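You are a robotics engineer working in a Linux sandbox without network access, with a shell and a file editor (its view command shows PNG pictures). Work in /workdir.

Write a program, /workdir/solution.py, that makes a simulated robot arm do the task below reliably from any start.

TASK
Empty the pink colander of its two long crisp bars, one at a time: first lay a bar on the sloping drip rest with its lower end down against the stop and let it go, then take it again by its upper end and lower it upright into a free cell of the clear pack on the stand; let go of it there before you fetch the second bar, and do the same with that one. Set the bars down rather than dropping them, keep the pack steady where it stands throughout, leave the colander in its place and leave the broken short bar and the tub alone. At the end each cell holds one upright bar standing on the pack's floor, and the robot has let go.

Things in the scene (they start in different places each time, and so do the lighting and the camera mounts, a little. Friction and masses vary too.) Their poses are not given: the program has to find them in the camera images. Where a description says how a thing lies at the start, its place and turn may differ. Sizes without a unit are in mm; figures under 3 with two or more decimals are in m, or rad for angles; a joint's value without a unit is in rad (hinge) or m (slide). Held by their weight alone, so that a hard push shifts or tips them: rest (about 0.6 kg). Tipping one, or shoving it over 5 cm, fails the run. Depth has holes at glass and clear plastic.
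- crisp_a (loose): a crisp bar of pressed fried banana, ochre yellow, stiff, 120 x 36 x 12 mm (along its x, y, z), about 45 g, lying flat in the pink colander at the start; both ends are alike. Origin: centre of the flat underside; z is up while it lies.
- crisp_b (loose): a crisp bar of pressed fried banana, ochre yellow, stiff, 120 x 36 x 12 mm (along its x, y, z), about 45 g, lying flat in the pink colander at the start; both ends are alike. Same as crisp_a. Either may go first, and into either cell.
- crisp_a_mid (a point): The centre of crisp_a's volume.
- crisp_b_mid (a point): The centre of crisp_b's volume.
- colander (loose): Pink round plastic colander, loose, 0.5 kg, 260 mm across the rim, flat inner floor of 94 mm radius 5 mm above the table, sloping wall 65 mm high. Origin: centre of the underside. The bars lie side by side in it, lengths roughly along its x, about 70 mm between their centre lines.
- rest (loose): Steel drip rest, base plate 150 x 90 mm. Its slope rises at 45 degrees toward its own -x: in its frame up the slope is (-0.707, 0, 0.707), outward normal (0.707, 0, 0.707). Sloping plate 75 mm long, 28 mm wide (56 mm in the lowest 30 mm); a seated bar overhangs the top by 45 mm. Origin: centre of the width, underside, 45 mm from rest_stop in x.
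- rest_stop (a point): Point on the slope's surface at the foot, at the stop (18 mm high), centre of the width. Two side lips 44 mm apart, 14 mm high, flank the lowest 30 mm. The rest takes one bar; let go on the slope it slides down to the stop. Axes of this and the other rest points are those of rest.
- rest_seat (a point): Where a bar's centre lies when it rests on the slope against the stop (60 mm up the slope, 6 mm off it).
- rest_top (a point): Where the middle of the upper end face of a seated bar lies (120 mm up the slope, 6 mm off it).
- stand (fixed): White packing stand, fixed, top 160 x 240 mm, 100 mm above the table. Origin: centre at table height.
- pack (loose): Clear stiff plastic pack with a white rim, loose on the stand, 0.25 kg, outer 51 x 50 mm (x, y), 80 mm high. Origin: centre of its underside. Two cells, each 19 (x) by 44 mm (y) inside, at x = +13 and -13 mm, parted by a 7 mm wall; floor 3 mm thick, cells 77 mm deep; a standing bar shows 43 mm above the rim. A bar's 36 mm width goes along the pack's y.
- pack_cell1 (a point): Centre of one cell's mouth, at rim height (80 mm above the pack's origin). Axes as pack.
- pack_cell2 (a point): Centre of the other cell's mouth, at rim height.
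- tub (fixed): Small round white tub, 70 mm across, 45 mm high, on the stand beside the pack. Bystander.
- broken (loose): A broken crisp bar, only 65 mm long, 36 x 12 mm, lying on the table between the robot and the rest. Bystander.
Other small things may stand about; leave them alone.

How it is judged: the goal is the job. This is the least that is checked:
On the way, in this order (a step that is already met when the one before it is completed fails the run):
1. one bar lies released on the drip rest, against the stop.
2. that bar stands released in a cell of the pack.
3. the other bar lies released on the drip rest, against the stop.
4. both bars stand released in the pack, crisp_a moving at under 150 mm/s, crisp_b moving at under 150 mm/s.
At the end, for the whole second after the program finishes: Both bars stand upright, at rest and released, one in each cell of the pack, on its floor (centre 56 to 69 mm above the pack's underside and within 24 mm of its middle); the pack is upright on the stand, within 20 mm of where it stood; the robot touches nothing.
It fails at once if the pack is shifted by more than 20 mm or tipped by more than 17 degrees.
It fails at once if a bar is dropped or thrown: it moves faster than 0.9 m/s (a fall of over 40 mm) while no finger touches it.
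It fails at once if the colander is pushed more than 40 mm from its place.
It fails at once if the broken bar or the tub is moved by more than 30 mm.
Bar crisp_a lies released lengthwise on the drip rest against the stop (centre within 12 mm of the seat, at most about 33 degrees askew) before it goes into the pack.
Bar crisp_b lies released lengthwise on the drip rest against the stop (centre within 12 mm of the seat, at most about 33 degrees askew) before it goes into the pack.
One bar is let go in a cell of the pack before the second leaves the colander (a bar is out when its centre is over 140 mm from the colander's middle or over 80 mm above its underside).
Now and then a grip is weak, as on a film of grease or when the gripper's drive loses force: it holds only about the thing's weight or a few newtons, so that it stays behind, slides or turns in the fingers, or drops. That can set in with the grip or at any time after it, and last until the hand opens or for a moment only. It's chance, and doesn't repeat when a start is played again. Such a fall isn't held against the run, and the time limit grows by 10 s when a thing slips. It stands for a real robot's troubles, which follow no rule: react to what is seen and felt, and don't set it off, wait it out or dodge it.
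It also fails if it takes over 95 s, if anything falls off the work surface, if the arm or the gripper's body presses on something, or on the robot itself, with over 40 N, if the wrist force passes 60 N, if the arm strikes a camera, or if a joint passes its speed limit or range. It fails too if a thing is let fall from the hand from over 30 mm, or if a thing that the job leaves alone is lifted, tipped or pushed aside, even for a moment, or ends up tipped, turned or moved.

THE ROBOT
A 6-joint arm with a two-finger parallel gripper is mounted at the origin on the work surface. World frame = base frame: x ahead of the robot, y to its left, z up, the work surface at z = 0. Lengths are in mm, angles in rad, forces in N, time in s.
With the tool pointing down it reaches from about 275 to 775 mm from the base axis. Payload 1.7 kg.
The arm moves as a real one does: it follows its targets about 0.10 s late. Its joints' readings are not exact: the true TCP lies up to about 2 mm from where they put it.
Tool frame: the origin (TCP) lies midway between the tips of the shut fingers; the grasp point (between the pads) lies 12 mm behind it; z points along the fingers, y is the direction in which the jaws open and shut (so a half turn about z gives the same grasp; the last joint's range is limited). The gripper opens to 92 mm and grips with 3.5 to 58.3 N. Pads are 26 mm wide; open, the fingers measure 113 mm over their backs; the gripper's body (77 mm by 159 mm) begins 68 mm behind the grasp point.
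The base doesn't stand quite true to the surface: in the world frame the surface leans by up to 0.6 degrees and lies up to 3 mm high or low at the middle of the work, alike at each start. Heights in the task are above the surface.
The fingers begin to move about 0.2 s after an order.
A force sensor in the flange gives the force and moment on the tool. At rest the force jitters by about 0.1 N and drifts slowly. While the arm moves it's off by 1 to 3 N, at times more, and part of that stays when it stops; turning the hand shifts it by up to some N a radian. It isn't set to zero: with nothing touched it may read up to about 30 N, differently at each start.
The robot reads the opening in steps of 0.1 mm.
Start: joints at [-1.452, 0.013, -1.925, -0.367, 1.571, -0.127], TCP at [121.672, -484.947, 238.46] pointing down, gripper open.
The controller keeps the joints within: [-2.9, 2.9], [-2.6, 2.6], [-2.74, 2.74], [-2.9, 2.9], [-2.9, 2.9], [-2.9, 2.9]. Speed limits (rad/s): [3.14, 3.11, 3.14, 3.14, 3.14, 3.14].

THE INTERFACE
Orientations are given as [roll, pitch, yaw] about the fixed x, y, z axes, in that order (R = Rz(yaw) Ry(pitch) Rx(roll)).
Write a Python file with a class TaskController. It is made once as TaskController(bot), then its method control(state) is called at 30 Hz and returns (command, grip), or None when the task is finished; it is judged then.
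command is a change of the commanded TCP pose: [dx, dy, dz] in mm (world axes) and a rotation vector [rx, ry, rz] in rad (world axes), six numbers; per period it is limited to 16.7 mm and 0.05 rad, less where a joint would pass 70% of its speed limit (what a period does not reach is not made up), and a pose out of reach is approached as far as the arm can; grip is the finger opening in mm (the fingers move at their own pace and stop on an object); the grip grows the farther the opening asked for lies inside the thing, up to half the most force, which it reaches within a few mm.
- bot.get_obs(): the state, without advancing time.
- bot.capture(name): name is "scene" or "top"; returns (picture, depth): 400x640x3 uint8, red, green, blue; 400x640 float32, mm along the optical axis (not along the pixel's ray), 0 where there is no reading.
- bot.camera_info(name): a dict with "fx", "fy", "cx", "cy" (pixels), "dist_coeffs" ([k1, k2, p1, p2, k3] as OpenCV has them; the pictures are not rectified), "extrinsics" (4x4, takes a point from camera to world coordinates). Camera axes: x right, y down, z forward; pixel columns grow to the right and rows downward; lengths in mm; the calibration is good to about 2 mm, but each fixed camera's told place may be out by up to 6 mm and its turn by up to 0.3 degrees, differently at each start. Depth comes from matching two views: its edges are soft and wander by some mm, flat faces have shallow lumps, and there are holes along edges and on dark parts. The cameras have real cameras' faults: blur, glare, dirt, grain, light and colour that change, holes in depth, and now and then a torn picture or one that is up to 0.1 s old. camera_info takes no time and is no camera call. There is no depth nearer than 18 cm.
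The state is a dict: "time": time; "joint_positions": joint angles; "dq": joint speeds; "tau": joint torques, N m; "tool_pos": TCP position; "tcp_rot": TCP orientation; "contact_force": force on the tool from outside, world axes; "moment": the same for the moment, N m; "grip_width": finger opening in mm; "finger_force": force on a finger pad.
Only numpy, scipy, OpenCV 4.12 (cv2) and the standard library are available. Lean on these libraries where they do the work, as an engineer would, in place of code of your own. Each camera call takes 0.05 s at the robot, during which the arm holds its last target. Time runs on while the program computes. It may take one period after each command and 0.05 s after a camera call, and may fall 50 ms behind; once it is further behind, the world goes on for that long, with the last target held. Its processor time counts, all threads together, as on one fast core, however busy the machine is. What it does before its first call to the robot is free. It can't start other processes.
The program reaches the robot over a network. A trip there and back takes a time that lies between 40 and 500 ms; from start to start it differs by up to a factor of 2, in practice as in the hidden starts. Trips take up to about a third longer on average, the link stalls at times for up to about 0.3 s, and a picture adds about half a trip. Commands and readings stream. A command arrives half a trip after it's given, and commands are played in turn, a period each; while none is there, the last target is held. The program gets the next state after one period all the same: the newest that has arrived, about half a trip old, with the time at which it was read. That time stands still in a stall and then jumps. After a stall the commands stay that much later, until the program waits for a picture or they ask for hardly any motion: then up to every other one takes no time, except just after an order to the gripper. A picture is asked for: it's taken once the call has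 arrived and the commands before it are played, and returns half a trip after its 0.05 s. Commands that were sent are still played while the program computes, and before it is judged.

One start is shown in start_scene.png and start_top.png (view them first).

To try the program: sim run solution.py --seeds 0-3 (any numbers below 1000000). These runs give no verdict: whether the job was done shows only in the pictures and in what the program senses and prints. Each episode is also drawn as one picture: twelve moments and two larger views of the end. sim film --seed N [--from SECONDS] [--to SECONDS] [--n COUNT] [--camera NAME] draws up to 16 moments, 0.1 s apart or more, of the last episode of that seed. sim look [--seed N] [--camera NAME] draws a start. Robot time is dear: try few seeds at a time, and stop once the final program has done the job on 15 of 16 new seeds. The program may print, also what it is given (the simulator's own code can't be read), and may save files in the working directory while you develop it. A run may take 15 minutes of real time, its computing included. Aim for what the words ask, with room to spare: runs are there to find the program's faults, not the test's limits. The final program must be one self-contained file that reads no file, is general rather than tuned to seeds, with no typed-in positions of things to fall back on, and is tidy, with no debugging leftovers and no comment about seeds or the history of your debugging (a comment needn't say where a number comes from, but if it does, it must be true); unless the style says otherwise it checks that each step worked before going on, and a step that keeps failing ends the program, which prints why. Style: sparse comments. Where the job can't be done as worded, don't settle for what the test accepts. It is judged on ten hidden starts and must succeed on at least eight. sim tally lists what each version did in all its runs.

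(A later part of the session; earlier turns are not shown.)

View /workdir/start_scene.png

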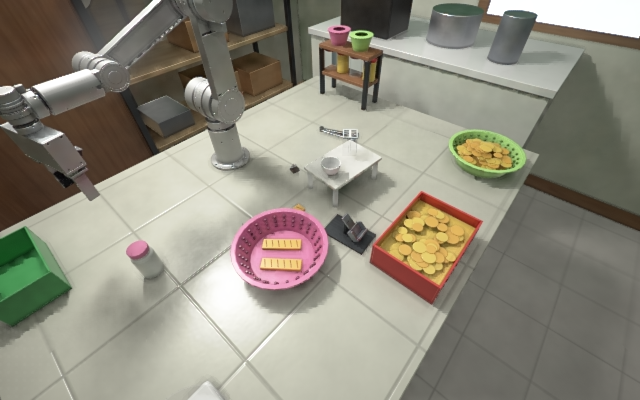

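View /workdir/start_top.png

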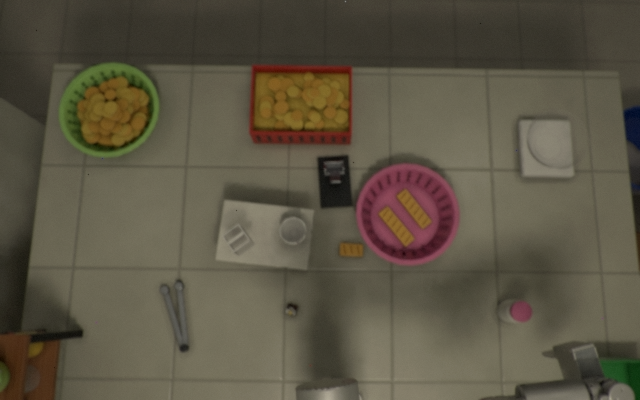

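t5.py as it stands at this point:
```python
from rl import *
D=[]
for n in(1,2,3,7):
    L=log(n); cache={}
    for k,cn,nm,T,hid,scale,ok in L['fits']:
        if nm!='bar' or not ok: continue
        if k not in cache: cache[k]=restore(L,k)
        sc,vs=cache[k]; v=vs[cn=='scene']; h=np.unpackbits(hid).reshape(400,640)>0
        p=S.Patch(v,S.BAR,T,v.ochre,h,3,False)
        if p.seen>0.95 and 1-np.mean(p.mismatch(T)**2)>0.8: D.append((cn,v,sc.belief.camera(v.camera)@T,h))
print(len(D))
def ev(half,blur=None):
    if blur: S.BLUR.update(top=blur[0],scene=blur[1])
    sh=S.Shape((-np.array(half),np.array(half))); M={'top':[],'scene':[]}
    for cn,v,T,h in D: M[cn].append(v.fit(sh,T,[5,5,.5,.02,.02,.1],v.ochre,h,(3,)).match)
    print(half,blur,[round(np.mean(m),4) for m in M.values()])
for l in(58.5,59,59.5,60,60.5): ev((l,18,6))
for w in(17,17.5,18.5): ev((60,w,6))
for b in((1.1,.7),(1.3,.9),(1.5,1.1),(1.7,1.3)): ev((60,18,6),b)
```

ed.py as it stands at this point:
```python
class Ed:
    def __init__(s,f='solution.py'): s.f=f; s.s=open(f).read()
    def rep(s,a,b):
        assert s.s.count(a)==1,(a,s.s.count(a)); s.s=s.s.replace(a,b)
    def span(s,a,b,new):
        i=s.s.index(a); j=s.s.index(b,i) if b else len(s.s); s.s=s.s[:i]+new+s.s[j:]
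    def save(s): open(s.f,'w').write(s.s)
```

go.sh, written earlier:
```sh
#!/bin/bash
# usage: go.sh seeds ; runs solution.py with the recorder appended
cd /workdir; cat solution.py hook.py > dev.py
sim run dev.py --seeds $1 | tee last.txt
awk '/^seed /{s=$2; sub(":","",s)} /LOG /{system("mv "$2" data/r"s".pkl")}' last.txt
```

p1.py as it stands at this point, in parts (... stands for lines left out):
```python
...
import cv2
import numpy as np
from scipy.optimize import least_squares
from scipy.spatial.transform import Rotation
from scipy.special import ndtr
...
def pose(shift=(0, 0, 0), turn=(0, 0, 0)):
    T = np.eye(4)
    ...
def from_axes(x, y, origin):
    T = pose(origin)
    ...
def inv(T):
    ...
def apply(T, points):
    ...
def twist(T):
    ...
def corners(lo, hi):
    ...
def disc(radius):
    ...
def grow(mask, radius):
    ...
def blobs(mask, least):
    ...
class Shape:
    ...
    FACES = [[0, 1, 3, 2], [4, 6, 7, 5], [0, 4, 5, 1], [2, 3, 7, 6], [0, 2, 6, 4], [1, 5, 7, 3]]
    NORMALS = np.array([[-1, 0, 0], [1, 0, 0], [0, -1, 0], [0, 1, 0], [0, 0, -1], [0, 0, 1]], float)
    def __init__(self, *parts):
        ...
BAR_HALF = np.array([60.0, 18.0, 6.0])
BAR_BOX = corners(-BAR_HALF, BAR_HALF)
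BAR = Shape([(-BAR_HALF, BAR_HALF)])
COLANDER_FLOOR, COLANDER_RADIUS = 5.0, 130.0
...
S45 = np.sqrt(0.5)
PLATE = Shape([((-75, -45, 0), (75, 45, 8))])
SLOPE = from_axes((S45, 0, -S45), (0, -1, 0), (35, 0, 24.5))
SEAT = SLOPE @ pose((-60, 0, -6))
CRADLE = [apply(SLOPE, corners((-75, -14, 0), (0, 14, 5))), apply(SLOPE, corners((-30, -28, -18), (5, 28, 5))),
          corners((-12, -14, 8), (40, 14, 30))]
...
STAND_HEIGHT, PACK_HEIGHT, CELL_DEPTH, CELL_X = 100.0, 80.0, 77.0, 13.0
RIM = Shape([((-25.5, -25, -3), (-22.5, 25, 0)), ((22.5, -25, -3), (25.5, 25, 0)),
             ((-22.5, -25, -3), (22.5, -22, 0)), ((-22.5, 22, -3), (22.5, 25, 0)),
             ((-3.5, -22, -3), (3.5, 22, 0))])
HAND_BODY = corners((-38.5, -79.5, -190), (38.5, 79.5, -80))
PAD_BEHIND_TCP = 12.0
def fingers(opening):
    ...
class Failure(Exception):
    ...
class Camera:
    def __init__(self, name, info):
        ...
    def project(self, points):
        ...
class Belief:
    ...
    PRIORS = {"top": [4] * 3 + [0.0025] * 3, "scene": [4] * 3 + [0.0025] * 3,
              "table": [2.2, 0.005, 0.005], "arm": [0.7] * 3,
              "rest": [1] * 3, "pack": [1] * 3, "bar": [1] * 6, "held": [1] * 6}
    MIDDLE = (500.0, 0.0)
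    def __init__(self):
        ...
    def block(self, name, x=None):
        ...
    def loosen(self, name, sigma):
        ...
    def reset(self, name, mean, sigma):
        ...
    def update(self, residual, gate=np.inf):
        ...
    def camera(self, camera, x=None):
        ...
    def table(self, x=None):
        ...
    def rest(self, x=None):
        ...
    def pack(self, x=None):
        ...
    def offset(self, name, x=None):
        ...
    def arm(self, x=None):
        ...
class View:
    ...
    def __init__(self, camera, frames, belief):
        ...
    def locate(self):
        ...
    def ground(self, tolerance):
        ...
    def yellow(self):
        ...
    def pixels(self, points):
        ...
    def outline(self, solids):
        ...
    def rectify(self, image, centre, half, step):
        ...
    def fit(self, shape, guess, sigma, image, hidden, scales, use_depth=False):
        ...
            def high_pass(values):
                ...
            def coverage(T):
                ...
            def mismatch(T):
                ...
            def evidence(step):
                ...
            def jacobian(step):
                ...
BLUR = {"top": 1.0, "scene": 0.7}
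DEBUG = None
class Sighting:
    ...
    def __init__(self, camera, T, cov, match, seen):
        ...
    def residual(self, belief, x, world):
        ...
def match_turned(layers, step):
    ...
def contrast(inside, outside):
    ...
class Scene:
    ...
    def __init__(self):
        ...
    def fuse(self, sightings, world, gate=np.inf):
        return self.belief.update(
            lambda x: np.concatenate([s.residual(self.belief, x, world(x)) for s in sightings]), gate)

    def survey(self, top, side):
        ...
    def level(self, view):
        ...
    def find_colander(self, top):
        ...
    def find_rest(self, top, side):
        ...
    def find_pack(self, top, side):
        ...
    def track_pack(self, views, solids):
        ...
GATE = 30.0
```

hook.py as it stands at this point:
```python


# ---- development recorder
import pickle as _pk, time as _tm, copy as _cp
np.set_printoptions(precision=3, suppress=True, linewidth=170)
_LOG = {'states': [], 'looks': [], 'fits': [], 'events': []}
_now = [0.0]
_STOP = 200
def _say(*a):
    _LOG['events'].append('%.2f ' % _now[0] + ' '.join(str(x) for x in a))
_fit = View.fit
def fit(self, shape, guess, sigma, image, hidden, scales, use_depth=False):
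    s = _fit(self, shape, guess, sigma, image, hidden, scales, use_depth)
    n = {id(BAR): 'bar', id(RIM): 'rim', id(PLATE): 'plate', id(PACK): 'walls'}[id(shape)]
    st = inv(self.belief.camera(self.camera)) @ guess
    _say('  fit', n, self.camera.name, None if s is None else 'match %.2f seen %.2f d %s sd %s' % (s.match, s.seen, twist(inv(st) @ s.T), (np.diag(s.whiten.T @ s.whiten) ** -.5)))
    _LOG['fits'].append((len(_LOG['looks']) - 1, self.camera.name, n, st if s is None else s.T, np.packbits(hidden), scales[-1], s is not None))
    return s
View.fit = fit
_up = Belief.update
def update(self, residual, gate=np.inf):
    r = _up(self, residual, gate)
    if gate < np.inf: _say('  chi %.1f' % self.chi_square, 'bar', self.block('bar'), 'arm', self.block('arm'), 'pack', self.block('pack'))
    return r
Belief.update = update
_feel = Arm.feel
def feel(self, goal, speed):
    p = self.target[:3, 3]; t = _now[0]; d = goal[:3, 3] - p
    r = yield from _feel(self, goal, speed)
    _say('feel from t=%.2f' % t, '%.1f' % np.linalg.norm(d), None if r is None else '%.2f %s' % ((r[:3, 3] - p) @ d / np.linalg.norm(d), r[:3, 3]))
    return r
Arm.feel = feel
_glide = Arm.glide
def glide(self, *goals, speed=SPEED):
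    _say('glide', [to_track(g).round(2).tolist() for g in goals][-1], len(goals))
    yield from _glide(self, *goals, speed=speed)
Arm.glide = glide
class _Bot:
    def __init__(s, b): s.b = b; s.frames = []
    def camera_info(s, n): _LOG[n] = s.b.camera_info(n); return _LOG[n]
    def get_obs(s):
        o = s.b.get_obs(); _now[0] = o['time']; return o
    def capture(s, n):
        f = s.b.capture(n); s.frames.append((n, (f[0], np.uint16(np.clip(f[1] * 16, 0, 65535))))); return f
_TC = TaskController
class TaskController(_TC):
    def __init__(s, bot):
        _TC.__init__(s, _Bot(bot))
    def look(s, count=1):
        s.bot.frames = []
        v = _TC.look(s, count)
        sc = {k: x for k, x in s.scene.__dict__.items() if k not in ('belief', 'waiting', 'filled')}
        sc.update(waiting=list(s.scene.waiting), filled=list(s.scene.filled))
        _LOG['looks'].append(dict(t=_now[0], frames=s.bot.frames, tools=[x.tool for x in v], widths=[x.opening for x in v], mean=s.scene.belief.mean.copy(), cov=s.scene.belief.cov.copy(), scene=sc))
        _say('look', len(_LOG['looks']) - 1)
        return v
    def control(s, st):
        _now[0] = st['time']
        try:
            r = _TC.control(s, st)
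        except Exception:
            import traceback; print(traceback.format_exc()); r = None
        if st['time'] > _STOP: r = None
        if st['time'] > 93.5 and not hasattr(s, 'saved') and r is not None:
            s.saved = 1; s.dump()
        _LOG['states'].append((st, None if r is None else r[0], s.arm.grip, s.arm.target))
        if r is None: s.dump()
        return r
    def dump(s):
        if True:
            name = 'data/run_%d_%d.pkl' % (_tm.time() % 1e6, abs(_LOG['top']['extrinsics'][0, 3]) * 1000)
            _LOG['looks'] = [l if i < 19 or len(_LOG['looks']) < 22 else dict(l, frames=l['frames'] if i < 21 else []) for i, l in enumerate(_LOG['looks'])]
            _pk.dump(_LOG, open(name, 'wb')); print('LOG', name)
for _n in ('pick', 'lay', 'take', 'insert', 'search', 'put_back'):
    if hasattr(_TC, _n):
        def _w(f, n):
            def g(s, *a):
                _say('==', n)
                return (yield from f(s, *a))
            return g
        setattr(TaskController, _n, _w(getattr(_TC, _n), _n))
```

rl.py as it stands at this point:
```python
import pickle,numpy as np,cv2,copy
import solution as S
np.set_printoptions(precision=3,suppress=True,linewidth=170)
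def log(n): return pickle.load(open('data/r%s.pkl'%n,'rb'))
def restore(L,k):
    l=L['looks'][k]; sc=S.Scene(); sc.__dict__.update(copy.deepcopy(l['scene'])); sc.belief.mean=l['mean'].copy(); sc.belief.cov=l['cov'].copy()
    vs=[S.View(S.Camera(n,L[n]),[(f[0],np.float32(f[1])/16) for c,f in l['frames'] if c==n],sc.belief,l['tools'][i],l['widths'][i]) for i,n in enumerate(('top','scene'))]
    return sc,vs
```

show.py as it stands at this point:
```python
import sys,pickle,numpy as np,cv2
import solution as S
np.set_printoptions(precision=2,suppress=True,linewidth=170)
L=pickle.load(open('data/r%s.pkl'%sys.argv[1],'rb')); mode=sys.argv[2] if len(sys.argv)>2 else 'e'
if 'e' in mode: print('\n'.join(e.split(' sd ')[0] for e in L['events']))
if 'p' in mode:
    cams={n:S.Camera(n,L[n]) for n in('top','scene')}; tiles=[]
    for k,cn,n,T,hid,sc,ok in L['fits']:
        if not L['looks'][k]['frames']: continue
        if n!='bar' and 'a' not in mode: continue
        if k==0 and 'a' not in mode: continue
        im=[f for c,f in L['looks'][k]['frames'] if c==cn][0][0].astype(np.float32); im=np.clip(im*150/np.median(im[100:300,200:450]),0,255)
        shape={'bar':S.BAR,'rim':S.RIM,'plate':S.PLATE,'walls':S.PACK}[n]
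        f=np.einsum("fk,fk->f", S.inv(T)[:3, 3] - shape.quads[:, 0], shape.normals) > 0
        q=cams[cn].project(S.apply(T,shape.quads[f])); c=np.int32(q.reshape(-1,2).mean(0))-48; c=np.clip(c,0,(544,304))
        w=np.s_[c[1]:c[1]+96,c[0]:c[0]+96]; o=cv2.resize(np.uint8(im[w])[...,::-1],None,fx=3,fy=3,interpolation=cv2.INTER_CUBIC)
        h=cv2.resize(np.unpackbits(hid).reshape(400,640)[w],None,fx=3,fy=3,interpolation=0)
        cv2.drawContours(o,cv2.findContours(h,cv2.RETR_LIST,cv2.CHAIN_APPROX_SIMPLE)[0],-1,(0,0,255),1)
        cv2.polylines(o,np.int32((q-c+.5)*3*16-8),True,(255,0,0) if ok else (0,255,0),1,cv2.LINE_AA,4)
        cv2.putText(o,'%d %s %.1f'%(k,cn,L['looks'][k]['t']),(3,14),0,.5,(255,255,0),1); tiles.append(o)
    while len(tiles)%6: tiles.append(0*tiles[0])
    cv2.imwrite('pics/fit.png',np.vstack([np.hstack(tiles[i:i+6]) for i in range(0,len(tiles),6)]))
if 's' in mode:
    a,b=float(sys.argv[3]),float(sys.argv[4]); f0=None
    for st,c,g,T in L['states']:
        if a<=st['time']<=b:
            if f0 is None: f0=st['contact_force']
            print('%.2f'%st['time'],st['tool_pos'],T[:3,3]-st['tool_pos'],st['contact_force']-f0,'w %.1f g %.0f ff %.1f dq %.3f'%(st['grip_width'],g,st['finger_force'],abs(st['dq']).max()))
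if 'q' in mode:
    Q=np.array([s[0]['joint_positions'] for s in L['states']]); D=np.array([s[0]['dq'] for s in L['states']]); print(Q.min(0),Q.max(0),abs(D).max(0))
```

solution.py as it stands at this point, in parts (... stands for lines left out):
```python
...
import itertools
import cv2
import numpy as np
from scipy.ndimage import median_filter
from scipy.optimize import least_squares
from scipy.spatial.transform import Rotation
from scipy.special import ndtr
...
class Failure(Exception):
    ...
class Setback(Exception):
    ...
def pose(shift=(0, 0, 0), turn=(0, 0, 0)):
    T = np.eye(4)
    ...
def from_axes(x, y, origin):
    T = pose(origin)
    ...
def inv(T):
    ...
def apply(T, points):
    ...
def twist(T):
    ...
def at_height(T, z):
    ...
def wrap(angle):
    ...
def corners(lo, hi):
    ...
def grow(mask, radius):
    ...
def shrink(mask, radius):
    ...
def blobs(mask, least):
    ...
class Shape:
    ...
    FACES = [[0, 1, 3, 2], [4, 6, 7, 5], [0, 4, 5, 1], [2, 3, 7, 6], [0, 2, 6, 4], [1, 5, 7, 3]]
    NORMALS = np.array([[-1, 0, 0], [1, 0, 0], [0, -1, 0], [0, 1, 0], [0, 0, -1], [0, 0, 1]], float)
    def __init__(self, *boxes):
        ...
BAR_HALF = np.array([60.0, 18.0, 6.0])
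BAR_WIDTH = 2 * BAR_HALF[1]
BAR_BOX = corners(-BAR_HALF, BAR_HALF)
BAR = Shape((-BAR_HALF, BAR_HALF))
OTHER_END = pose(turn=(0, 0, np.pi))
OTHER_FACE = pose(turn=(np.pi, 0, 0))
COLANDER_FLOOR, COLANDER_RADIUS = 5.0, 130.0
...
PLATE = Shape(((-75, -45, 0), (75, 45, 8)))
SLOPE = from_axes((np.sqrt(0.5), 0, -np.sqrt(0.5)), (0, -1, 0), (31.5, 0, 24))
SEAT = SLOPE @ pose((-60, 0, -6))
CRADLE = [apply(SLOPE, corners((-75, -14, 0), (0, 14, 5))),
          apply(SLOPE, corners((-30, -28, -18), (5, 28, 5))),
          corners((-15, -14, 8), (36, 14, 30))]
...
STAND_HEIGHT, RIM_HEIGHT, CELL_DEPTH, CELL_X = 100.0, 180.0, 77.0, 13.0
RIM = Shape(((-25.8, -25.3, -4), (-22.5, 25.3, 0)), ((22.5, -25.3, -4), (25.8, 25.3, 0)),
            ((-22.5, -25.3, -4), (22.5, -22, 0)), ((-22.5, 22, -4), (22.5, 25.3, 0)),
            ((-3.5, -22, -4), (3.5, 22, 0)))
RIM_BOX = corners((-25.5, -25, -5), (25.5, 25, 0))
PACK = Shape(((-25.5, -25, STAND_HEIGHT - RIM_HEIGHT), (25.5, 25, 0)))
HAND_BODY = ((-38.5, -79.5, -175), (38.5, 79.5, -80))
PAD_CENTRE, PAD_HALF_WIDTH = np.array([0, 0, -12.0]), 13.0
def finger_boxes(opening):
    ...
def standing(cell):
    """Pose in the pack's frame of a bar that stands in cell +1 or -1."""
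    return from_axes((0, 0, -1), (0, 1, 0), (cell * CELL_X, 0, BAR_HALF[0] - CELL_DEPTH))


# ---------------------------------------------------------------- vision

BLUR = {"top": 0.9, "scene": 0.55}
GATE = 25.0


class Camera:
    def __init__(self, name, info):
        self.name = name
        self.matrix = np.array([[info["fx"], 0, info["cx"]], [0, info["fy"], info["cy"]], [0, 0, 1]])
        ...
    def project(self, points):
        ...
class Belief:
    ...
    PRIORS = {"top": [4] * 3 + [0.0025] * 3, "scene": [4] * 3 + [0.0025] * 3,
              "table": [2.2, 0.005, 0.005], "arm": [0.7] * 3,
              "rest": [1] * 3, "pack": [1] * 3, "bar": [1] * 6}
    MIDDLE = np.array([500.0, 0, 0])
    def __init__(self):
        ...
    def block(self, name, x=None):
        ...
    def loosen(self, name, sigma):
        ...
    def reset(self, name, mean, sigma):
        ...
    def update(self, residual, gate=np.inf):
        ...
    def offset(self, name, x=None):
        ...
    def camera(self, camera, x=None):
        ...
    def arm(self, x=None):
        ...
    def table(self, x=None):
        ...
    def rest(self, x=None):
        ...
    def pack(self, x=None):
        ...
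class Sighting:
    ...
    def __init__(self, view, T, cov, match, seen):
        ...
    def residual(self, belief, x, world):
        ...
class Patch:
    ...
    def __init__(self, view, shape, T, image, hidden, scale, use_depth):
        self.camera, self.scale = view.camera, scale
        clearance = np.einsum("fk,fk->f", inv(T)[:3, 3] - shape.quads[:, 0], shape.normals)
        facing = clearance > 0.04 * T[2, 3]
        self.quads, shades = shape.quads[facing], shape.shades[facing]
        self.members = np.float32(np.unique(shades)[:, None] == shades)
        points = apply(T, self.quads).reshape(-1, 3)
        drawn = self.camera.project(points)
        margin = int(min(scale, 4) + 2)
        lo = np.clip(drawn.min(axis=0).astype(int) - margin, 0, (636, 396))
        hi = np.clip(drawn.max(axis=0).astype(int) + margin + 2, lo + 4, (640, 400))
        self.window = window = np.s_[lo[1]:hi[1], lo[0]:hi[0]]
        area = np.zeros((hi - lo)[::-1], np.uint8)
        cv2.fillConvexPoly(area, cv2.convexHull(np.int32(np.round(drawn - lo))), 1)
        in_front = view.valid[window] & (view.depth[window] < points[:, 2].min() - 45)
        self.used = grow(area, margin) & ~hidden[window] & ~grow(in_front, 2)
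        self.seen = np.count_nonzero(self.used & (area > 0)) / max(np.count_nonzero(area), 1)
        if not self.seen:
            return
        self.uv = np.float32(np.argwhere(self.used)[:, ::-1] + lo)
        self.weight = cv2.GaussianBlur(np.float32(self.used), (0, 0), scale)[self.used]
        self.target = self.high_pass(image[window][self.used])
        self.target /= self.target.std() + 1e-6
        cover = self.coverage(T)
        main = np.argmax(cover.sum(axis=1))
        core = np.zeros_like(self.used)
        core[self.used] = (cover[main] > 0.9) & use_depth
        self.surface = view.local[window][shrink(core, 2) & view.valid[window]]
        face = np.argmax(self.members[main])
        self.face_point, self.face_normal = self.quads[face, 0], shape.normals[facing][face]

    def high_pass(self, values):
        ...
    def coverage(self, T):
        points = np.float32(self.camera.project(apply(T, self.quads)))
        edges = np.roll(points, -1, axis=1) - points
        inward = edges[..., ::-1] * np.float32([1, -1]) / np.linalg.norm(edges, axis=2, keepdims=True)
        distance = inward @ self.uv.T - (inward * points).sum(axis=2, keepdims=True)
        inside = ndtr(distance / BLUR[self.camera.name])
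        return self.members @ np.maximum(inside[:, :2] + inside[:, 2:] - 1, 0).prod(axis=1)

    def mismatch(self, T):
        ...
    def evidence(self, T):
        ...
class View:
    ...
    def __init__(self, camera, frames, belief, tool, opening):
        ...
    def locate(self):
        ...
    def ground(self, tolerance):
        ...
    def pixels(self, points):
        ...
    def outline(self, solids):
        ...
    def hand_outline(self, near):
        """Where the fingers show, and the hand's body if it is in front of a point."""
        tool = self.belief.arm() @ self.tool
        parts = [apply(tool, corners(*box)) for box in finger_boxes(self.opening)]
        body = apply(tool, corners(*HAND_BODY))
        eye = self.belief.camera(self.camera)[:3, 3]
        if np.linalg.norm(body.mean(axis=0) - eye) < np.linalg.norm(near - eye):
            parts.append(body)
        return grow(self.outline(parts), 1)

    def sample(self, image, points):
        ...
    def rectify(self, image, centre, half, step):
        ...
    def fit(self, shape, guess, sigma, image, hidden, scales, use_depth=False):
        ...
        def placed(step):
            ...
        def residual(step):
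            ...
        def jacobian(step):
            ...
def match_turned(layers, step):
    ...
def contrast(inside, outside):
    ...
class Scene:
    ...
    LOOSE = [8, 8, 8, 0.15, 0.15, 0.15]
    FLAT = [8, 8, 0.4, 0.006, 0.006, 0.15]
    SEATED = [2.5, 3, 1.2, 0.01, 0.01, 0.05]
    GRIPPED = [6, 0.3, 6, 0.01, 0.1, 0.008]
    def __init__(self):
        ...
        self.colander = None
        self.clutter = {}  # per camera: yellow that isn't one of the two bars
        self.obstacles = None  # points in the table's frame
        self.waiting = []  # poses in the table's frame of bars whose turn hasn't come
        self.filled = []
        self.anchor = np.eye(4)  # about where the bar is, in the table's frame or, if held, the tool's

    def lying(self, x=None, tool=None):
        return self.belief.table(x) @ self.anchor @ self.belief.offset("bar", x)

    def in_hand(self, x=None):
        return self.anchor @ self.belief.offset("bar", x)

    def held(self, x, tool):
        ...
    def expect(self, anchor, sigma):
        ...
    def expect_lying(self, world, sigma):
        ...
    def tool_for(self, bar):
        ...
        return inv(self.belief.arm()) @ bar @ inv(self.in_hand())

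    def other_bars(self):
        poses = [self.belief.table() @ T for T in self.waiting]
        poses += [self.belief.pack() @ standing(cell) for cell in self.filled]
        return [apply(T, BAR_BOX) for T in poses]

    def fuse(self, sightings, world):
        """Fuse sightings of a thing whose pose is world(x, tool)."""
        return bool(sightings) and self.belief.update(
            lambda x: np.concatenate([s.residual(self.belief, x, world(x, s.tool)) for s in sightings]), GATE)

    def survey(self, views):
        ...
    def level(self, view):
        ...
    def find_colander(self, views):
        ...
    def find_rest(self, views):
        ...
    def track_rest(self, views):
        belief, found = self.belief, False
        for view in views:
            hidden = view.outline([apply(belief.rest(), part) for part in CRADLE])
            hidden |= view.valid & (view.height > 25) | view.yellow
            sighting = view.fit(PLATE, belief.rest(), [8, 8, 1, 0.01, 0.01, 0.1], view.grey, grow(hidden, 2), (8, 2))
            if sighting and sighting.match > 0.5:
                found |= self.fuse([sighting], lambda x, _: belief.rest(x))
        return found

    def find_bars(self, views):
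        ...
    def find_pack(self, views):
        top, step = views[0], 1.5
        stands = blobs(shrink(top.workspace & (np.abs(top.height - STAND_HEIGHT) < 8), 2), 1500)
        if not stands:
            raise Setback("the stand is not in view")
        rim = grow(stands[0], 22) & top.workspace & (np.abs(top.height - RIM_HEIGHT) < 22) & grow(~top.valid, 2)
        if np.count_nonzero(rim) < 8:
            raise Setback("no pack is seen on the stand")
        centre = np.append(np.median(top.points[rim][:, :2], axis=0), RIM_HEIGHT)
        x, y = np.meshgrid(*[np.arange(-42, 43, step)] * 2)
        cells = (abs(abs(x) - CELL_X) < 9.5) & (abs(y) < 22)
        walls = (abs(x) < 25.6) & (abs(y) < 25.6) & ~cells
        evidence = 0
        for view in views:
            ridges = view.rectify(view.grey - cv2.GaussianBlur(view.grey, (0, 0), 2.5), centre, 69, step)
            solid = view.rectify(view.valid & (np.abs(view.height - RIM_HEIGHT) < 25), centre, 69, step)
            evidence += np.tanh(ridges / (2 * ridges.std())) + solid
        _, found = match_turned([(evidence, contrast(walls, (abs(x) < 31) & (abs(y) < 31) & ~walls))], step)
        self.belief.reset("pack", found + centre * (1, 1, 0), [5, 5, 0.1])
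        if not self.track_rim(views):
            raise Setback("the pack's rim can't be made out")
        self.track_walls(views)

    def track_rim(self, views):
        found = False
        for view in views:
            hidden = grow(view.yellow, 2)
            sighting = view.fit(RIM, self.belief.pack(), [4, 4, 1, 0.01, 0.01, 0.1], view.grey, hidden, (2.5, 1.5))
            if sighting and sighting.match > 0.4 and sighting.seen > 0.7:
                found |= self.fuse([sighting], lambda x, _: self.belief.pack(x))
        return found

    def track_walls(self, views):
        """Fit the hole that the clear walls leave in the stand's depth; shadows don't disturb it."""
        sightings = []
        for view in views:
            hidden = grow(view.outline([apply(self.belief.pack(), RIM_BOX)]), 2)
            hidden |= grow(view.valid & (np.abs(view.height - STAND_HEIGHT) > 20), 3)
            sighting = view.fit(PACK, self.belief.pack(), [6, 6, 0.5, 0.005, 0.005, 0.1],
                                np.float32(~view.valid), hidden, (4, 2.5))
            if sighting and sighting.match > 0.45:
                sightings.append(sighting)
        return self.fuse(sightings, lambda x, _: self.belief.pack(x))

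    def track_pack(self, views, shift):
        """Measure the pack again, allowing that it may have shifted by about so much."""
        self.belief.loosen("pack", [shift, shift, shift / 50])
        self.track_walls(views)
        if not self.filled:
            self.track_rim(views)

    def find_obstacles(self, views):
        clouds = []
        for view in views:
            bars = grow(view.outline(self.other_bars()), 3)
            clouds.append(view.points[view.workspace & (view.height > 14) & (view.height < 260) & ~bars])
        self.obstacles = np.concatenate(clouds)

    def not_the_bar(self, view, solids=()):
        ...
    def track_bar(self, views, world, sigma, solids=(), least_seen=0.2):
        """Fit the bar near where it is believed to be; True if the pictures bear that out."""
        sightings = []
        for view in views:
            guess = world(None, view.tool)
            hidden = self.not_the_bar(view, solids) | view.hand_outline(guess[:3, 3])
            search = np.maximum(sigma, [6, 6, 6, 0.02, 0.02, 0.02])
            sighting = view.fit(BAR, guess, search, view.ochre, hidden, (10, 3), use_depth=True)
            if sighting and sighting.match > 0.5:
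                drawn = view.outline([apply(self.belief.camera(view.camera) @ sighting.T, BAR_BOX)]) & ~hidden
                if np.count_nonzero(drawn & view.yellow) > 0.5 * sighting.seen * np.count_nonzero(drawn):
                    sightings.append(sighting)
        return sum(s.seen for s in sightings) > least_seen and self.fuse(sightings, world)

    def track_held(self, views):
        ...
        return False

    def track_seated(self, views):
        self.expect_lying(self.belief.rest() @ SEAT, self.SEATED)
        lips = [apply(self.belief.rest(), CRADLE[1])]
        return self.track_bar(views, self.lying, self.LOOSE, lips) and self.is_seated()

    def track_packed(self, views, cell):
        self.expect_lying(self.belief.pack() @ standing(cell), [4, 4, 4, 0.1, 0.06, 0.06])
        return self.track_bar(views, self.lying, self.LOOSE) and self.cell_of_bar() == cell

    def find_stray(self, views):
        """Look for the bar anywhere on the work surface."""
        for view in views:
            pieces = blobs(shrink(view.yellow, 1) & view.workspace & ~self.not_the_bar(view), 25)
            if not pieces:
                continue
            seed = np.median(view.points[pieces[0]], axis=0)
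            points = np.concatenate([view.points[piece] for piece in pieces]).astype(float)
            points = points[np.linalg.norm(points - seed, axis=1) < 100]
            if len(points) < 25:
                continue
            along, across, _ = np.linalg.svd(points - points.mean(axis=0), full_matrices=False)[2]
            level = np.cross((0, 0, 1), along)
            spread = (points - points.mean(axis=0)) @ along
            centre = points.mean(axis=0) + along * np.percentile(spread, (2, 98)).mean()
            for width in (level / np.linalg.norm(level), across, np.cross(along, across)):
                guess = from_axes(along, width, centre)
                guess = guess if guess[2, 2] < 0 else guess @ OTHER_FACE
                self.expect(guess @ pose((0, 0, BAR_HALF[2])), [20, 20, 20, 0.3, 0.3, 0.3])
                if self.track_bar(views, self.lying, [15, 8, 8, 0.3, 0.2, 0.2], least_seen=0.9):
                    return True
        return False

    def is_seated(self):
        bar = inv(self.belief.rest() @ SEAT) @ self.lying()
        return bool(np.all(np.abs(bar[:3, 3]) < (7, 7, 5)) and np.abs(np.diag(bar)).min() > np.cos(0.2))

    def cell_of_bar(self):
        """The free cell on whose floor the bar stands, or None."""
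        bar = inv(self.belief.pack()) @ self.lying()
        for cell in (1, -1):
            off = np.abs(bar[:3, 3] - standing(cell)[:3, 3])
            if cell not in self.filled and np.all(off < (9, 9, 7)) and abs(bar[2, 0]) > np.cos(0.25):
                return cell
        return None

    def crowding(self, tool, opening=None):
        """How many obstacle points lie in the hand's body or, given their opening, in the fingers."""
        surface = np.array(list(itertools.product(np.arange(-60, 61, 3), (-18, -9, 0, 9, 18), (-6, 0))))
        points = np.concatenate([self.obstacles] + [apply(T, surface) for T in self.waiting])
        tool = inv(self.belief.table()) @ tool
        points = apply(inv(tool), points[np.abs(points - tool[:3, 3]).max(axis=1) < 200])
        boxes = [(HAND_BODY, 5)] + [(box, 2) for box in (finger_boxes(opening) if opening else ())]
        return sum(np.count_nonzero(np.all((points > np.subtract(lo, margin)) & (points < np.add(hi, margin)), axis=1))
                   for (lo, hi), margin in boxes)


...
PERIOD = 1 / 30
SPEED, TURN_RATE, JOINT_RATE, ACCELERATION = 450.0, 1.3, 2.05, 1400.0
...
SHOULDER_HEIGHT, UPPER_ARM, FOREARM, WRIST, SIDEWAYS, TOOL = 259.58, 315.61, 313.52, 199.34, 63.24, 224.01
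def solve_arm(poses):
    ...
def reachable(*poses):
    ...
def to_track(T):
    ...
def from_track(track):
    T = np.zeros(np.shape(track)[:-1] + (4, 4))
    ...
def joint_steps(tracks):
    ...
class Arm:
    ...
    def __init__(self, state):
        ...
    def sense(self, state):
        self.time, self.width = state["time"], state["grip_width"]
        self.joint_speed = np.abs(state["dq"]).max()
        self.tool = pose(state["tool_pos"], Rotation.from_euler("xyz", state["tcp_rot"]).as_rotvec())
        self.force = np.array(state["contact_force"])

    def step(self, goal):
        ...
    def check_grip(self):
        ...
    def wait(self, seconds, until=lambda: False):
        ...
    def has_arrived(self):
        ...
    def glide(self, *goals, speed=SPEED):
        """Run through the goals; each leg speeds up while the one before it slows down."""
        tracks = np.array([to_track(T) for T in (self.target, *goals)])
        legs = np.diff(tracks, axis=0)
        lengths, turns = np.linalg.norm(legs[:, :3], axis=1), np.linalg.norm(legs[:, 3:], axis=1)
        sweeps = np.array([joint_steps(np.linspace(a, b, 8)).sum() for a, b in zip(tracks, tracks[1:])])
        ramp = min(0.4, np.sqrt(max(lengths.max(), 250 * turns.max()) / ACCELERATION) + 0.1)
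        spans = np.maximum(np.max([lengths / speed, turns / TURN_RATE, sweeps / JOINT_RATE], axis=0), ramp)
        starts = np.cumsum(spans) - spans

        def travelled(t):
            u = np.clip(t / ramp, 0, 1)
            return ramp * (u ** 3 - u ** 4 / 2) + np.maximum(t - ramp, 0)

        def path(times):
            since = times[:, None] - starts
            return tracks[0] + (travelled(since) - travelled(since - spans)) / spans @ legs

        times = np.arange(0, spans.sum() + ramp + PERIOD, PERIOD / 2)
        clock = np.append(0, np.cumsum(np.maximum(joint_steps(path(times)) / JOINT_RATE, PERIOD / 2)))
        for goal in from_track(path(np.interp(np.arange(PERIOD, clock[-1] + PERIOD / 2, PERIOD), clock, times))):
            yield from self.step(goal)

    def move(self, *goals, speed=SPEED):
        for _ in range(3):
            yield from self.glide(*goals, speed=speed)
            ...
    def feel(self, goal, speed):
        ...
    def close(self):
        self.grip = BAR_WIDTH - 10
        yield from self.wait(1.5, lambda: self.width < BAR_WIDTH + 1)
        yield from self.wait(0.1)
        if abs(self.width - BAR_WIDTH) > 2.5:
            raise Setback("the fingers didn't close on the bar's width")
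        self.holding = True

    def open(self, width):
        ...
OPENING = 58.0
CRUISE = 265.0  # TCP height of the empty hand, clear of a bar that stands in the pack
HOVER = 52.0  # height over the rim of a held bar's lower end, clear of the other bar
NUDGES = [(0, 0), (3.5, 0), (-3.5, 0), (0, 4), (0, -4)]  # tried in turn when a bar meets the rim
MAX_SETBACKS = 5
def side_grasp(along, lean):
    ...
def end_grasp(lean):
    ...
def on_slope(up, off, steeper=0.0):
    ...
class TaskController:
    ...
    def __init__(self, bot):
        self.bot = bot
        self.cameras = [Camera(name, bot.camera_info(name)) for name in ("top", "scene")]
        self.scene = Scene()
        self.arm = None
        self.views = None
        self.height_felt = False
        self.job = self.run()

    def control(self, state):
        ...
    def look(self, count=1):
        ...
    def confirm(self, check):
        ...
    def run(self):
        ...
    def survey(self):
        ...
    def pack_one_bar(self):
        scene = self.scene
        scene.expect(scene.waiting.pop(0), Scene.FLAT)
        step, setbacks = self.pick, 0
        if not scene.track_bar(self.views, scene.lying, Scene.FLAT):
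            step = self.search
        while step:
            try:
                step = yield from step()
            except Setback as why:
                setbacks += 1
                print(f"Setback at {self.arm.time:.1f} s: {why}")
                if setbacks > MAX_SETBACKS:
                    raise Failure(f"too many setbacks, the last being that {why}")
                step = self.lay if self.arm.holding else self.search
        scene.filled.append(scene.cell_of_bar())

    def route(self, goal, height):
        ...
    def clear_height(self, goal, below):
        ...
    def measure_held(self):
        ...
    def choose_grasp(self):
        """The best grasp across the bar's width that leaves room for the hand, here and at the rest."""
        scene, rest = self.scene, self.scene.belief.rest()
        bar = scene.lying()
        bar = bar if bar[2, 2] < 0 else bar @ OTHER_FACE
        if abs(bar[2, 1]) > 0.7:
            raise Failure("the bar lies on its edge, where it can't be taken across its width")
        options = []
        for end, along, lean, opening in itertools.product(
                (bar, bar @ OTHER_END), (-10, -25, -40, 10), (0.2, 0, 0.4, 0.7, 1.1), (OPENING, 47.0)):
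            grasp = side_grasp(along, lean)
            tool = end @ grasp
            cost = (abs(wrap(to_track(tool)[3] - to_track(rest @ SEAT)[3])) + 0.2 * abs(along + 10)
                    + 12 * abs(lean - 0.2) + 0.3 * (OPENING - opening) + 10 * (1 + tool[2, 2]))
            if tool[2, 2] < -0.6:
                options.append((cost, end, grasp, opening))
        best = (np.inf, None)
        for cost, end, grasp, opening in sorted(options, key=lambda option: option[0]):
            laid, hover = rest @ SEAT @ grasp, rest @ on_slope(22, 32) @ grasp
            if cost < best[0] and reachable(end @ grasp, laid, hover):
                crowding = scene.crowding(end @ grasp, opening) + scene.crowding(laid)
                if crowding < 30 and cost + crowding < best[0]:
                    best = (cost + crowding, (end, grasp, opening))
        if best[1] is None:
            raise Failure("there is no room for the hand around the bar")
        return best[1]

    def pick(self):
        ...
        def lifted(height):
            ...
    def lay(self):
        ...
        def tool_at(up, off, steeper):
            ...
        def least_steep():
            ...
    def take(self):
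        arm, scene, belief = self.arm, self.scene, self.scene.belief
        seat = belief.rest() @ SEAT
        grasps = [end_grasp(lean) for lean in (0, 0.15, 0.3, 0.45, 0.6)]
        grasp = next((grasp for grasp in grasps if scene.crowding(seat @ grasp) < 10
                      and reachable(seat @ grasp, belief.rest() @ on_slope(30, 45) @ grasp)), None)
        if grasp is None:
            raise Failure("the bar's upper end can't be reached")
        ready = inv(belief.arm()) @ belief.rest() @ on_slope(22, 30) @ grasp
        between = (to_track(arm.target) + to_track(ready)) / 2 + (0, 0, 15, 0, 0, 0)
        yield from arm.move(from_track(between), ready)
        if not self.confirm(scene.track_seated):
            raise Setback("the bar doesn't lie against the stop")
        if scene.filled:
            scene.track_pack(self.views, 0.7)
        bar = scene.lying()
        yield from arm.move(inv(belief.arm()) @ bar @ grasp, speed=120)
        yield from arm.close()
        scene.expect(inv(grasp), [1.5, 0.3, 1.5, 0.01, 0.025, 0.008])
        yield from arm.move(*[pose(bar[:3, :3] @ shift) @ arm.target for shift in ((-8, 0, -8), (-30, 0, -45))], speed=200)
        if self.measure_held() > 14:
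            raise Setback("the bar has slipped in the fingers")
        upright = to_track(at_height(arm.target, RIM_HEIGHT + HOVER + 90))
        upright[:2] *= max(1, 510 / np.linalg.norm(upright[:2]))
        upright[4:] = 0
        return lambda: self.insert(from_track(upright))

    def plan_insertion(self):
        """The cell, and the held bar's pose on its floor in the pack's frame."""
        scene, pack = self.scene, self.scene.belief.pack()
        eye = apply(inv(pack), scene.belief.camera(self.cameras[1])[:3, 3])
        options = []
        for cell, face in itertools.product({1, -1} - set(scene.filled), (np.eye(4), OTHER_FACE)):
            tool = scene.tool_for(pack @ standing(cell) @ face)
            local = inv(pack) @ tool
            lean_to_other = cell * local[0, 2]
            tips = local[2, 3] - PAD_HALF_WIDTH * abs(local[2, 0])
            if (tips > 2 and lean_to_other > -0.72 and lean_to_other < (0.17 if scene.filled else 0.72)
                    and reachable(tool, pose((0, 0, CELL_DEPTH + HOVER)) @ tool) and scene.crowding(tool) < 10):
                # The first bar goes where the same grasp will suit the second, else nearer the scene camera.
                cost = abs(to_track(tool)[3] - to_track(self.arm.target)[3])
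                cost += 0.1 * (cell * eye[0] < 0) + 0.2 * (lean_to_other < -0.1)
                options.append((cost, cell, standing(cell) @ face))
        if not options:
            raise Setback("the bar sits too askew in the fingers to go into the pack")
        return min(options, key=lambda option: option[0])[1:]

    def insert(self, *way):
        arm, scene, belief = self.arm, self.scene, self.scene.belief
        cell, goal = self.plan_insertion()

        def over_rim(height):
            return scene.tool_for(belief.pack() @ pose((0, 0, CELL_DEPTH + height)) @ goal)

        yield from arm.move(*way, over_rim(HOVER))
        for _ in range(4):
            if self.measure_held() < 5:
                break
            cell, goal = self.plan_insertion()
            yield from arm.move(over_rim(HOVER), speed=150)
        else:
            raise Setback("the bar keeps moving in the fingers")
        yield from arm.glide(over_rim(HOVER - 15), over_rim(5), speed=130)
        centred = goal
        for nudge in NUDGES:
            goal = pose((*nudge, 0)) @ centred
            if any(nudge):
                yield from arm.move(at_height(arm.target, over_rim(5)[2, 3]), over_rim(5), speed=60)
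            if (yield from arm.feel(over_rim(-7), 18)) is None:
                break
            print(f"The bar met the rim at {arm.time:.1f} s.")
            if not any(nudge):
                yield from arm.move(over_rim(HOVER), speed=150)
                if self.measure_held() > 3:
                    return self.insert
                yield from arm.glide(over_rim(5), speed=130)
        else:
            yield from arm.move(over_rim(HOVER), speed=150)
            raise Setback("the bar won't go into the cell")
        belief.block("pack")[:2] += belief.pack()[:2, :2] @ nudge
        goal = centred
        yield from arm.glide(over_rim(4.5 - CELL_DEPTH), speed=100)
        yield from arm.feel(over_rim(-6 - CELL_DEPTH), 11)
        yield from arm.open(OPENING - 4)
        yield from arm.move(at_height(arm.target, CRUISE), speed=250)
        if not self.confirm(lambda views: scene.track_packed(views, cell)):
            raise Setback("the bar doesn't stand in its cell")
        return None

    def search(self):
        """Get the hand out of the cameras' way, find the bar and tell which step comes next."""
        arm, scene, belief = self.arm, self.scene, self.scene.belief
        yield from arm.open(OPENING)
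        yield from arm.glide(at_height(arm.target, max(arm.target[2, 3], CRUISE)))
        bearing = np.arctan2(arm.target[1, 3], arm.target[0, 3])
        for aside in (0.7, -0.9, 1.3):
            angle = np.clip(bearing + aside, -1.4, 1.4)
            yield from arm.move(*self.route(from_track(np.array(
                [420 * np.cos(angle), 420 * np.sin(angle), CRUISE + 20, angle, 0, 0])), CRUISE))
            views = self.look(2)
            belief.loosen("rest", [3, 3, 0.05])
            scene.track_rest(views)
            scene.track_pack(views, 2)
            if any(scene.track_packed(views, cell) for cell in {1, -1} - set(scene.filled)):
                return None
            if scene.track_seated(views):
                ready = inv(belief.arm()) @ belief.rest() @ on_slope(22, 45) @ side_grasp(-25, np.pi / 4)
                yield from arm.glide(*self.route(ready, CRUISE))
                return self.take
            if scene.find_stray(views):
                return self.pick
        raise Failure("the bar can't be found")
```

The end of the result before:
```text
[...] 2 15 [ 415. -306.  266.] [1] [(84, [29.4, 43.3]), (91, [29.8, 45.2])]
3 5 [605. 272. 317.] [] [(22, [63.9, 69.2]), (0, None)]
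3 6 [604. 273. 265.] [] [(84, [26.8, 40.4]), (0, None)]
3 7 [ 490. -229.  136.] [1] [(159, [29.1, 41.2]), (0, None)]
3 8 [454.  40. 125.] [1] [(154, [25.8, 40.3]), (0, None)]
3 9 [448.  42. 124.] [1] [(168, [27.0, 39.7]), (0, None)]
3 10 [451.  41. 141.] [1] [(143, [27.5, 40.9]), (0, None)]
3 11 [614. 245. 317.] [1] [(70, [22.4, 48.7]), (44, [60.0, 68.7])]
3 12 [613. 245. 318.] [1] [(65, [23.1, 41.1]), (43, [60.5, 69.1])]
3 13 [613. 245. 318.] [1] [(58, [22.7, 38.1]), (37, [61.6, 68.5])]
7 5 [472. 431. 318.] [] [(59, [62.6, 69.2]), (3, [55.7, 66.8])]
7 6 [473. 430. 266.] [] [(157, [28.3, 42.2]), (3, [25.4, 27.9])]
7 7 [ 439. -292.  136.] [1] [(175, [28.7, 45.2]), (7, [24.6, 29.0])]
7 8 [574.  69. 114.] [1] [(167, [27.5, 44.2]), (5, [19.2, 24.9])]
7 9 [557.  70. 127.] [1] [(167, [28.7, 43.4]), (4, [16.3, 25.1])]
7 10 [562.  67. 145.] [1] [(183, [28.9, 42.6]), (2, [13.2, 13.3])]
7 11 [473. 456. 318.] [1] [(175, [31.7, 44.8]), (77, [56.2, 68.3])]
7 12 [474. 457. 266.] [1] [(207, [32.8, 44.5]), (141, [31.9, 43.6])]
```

```bash
cd /workdir; cat >> t5.py <<'E'
print('---')
S.BLUR.update(top=1.45,scene=1.15)
for l in(59,59.5,60,60.5): ev((l,18,6))
for w in(17,17.5,18.5): ev((60,w,6))
O={'top':[],'scene':[]}
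for cn,v,T,h in D:
    S.BLUR.update(top=1.45,scene=1.15); a=v.fit(S.BAR,T,[5,5,.5,.02,.02,.1],v.ochre,h,(3,))
    S.BLUR.update(top=.9,scene=.55); b=v.fit(S.BAR,T,[5,5,.5,.02,.02,.1],v.colour@np.float32([.3,.59,.11]),h,(3,))
    O[cn].append([*(v.camera.project(a.T[:3,3])-v.camera.project(b.T[:3,3])),b.match])
for c in O: print(c,np.mean(O[c],0),np.std(O[c],0))
E
sed -i '/^for l in(58.5/d;/^for b in((1.1/d' t5.py; python3 t5.py | sed -n '/---/,$p'
```

```text
---
(59, 18, 6) None [np.float64(0.9803), np.float64(0.9456)]
(59.5, 18, 6) None [np.float64(0.9801), np.float64(0.9463)]
(60, 18, 6) None [np.float64(0.9799), np.float64(0.9469)]
(60.5, 18, 6) None [np.float64(0.9799), np.float64(0.9466)]
(60, 17, 6) None [np.float64(0.9633), np.float64(0.9446)]
(60, 17.5, 6) None [np.float64(0.9743), np.float64(0.9449)]
(60, 18.5, 6) None [np.float64(0.9809), np.float64(0.9479)]
top [ 0.06  -0.027  0.654] [0.385 0.405 0.066]
scene [-0.049  0.214  0.559] [0.188 0.29  0.131]
```

```bash
cd /workdir; python3 - <<'E'
from ed import Ed
e=Ed()
e.rep('''BLUR = {"top": 0.9, "scene": 0.55}
''','''BLUR = {"top": 0.9, "scene": 0.55}  # pixels
COLOUR_BLUR = 1.05  # on top of that, in colour differences
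''')
e.rep("""        self.camera, self.scale = view.camera, scale
""","""        self.camera, self.scale = view.camera, scale
        self.blur = np.hypot(BLUR[self.camera.name], COLOUR_BLUR if image is view.ochre else 0)
""")
e.rep("ndtr(distance / BLUR[self.camera.name])","ndtr(distance / np.float32(self.blur))")
e.rep("return grow(self.outline(parts), 1)","return grow(self.outline(parts), 2)")
e.rep("sighting and sighting.match > 0.5:\n                drawn","sighting and sighting.match > 0.6:\n                drawn")
e.span("    def track_packed","    def find_stray",'''    def stands_in(self, views, cell):
        """Whether yellow shows over a cell, as high as a bar on its floor would reach."""
        to_pack = inv(self.belief.pack()) @ self.belief.table()
        x, y, z = apply(to_pack, np.concatenate([view.points[view.valid & view.yellow] for view in views])).T
        heights = z[(abs(x - cell * CELL_X) < 11) & (abs(y) < 26) & (z > 10) & (z < 70)]
        return len(heights) > 18 and np.median(heights) < 38 and 34 < np.percentile(heights, 95) < 55

''')
e.span("    def cell_of_bar","    def crowding",'''    def free_cells(self):
        return [cell for cell in (1, -1) if cell not in self.filled]

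''')
e.span("    def track_pack(","    def find_obstacles",'''    def track_pack(self, views):
        """Measure the pack again: first as if it had hardly moved, then as if it had been knocked."""
        for shift in (0.7, 6):
            sightings = self.sight_walls(views)
            self.belief.loosen("pack", [shift, shift, shift / 45] if sightings else [0] * 3)
            if self.belief.update(self.residuals(sightings, lambda x, _: self.belief.pack(x)), 7 if shift < 1 else GATE):
                break

''')
e.span("    def track_pack(","    def find_obstacles",'''    def track_pack(self, views):
        """Measure the pack again: first as if it had hardly moved, then as if it had been knocked."""
        sightings = self.sight_walls(views)
        if sightings:
            self.belief.loosen("pack", [0.7, 0.7, 0.015])
            if not self.fuse(sightings, self.pack, gate=8):
                self.belief.loosen("pack", [6, 6, 0.15])
                self.fuse(sightings, self.pack)
                self.fuse(self.sight_walls(views), self.pack)

''')
e.rep("self.track_walls(views)\n\n    def track_rim","self.fuse(self.sight_walls(views), self.pack)\n\n    def track_rim")
e.rep("def track_walls","def sight_walls")
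e.rep("        return self.fuse(sightings, lambda x, _: self.belief.pack(x))","        return sightings")
e.rep("self.fuse([sighting], lambda x, _: self.belief.pack(x))","self.fuse([sighting], self.pack)")
e.rep("self.fuse([sighting], lambda x, _: belief.rest(x))","self.fuse([sighting], self.rest)")
e.rep("def fuse(self, sightings, world):","def fuse(self, sightings, world, gate=GATE):")
e.rep("for s in sightings]), GATE)","for s in sightings]), gate)")
e.rep("""    def lying(self, x=None, tool=None):""","""    def rest(self, x=None, tool=None):
        return self.belief.rest(x)

    def pack(self, x=None, tool=None):
        return self.belief.pack(x)

    def lying(self, x=None, tool=None):""")
e.rep("np.float32(~view.valid), hidden, (4, 2.5))","np.float32(~view.valid), hidden, (6, 2.5))")
e.rep("scene.track_pack(self.views, 0.7)","scene.track_pack(self.views)")
e.rep("""        if scene.filled:
            scene.track_pack(self.views)
""","""        if self.pack_touched:
            scene.track_pack(self.views)
""")
e.rep("        self.height_felt = False\n","        self.height_felt = False\n        self.pack_touched = False\n")
e.rep("        centred = goal\n","        centred, self.pack_touched = goal, True\n")
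e.rep("        scene.filled.append(scene.cell_of_bar())\n","")
e.rep("{1, -1} - set(scene.filled), (np.eye","scene.free_cells(), (np.eye")
e.rep("""        if not self.confirm(lambda views: scene.track_packed(views, cell)):
            raise Setback("the bar doesn't stand in its cell")
""","""        if not self.confirm(lambda views: scene.stands_in(views, cell)):
            raise Setback("the bar doesn't stand in its cell")
        scene.filled.append(cell)
""")
e.rep("""        self.time, self.width = state["time"], state["grip_width"]""","""        self.time, self.width, self.squeeze = state["time"], state["grip_width"], state["finger_force"]""")
e.rep("""            raise Setback("the fingers didn't close on the bar's width")
""","""            raise Setback("the fingers didn't close on the bar's width")
        if not (yield from self.wait(0.3, lambda: self.squeeze > 12)):
            raise Setback("the grip is too weak")
""")
e.rep("""            yield from self.step(goal)

    def move""","""            yield from self.step(goal)
            if speed < SPEED:
                self.check_grip()

    def move""")
e.rep("""        between = (to_track(arm.target) + to_track(ready)) / 2 + (0, 0, 15, 0, 0, 0)
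        yield from arm.move(from_track(between), ready)
""","""        if np.linalg.norm(ready[:3, 3] - arm.target[:3, 3]) < 90:
            between = (to_track(arm.target) + to_track(ready)) / 2 + (0, 0, 15, 0, 0, 0)
            yield from arm.move(from_track(between), ready)
        else:
            yield from arm.move(*self.route(pose(seat[:3, :3] @ (-20, 0, -70)) @ ready, CRUISE), ready)
""")
e.span("    def search(",None,'''    def search(self):
        """Find the bar, moving the hand out of the cameras' way if need be; tell which step comes next."""
        arm, scene = self.arm, self.scene
        yield from arm.open(OPENING)
        yield from arm.move(pose((0, 0, 30)) @ arm.target)
        bearing = np.arctan2(arm.target[1, 3], arm.target[0, 3])
        for aside in (0, 0.7, -0.9, 1.3):
            if aside:
                angle = np.clip(bearing + aside, -1.4, 1.4)
                spot = from_track(np.array([420 * np.cos(angle), 420 * np.sin(angle), CRUISE + 20, angle, 0, 0]))
                yield from arm.move(*self.route(spot, CRUISE))
            views = self.look(2 if aside else 1)
            if aside:
                scene.belief.loosen("rest", [4, 4, 0.06])
                scene.track_rest(views)
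                scene.track_pack(views)
            for cell in scene.free_cells():
                if scene.stands_in(views, cell):
                    scene.filled.append(cell)
                    return None
            if scene.track_seated(views):
                return self.take
            if scene.find_stray(views, 0.9 if aside else 1.2):
                return self.pick
        raise Failure("the bar can't be found")
''')
e.rep("def find_stray(self, views):","def find_stray(self, views, least_seen):")
e.rep("least_seen=0.9)","least_seen=least_seen)")
e.rep("""        if abs(bar[2, 1]) > 0.7:""","""        if abs(bar[2, 0]) > 0.9:
            raise Failure("the bar stands on end outside a cell's floor")
        if abs(bar[2, 1]) > 0.7:""")
e.save()
h=Ed('hook.py')
h.span("            _LOG['looks'] = [l if","for _n in (","""            import os; os.makedirs(name)
            for i, l in enumerate(_LOG['looks']): _pk.dump(l, open('%s/%d.pkl' % (name, i), 'wb'))
            _pk.dump(dict(_LOG, looks=len(_LOG['looks'])), open(name + '/log.pkl', 'wb')); print('LOG', name)
""")
h.rep("%d_%d.pkl' % (_tm","%d_%d' % (_tm"); h.rep("st['time'] > 93.5","st['time'] > 90.5"); h.save()
h=Ed('rl.py'); h.rep("def log(n): return pickle.load(open('data/r%s.pkl'%n,'rb'))","""def log(n):
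    L=pickle.load(open('data/r%s/log.pkl'%n,'rb')); L['looks']=[pickle.load(open('data/r%s/%d.pkl'%(n,i),'rb')) for i in range(L['looks'])]; return L"""); h.save()
h=Ed('show.py'); h.rep("L=pickle.load(open('data/r%s.pkl'%sys.argv[1],'rb'));","from rl import log\nL=log(sys.argv[1]);"); h.save()
h=Ed('go.sh'); h.rep('system("mv "$2" data/r"s".pkl")','system("rm -rf data/r"s"; mv "$2" data/r"s)'); h.save()
E
rm data/r?.pkl; ./go.sh 0,4,5,6
```

```text
seed 0: ran (40.79 s, 3.08 s of it while the program computed)
  peaks (forces smoothed over 0.04 s; joint_speed as a share of its limit): {'wrist_N': 13.96, 'joint_speed': 0.65}
  printed:
    Setback at 21.4 s: the bar doesn't lie against the stop
    Setback at 32.7 s: the bar can't be made out in the hand
    Setback at 34.3 s: the bar can't be made out in the hand
    Setback at 35.9 s: the bar can't be made out in the hand
    Setback at 37.5 s: the bar can't be made out in the hand
    Setback at 39.2 s: the bar can't be made out in the hand
    Stopped at 37.9 s: too many setbacks, the last being that the bar can't be made out in the hand
    LOG data/run_214901_259647
seed 4: ran (21.33 s, 2.67 s of it while the program computed)
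  peaks (forces smoothed over 0.04 s; joint_speed as a share of its limit): {'wrist_N': 12.74, 'joint_speed': 0.44}
  printed:
    Setback at 12.9 s: the bar can't be made out in the hand
    Setback at 14.3 s: the bar can't be made out in the hand
    Setback at 15.7 s: the bar can't be made out in the hand
    Setback at 17.1 s: the bar can't be made out in the hand
    Setback at 18.5 s: the bar can't be made out in the hand
    Setback at 19.8 s: the bar can't be made out in the hand
    Stopped at 18.8 s: too many setbacks, the last being that the bar can't be made out in the hand
    LOG data/run_214886_243135
seed 5: ran (62.26 s, 5.23 s of it while the program computed)
  peaks (forces smoothed over 0.04 s; joint_speed as a share of its limit): {'wrist_N': 10.93, 'joint_speed': 0.65}
  printed:
    Setback at 12.8 s: the bar can't be made out in the hand
    Setback at 23.0 s: the bar has slipped in the fingers
    Setback at 51.5 s: the bar can't be made out in the hand
    Setback at 53.3 s: the bar can't be made out in the hand
    Setback at 55.3 s: the bar can't be made out in the hand
    Setback at 57.1 s: the bar can't be made out in the hand
    Setback at 58.9 s: the bar can't be made out in the hand
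    Setback at 60.7 s: the bar can't be made out in the hand
    Stopped at 59.4 s: too many setbacks, the last being that the bar can't be made out in the hand
    LOG data/run_214920_252063
seed 6: ran (52.65 s, 1.82 s of it while the program computed)
  peaks (forces smoothed over 0.04 s; joint_speed as a share of its limit): {'wrist_N': 16.03, 'joint_speed': 0.65}
  printed:
    Both bars stand in the pack at 51.2 s.
    LOG data/run_214896_279224
seed 0 drawn, picture: /workdir/pics/film_21_0.png
seed 4 drawn, picture: /workdir/pics/film_21_4.png
seed 5 drawn, picture: /workdir/pics/film_21_5.png
seed 6 drawn, picture: /workdir/pics/film_21_6.png
4 run
```

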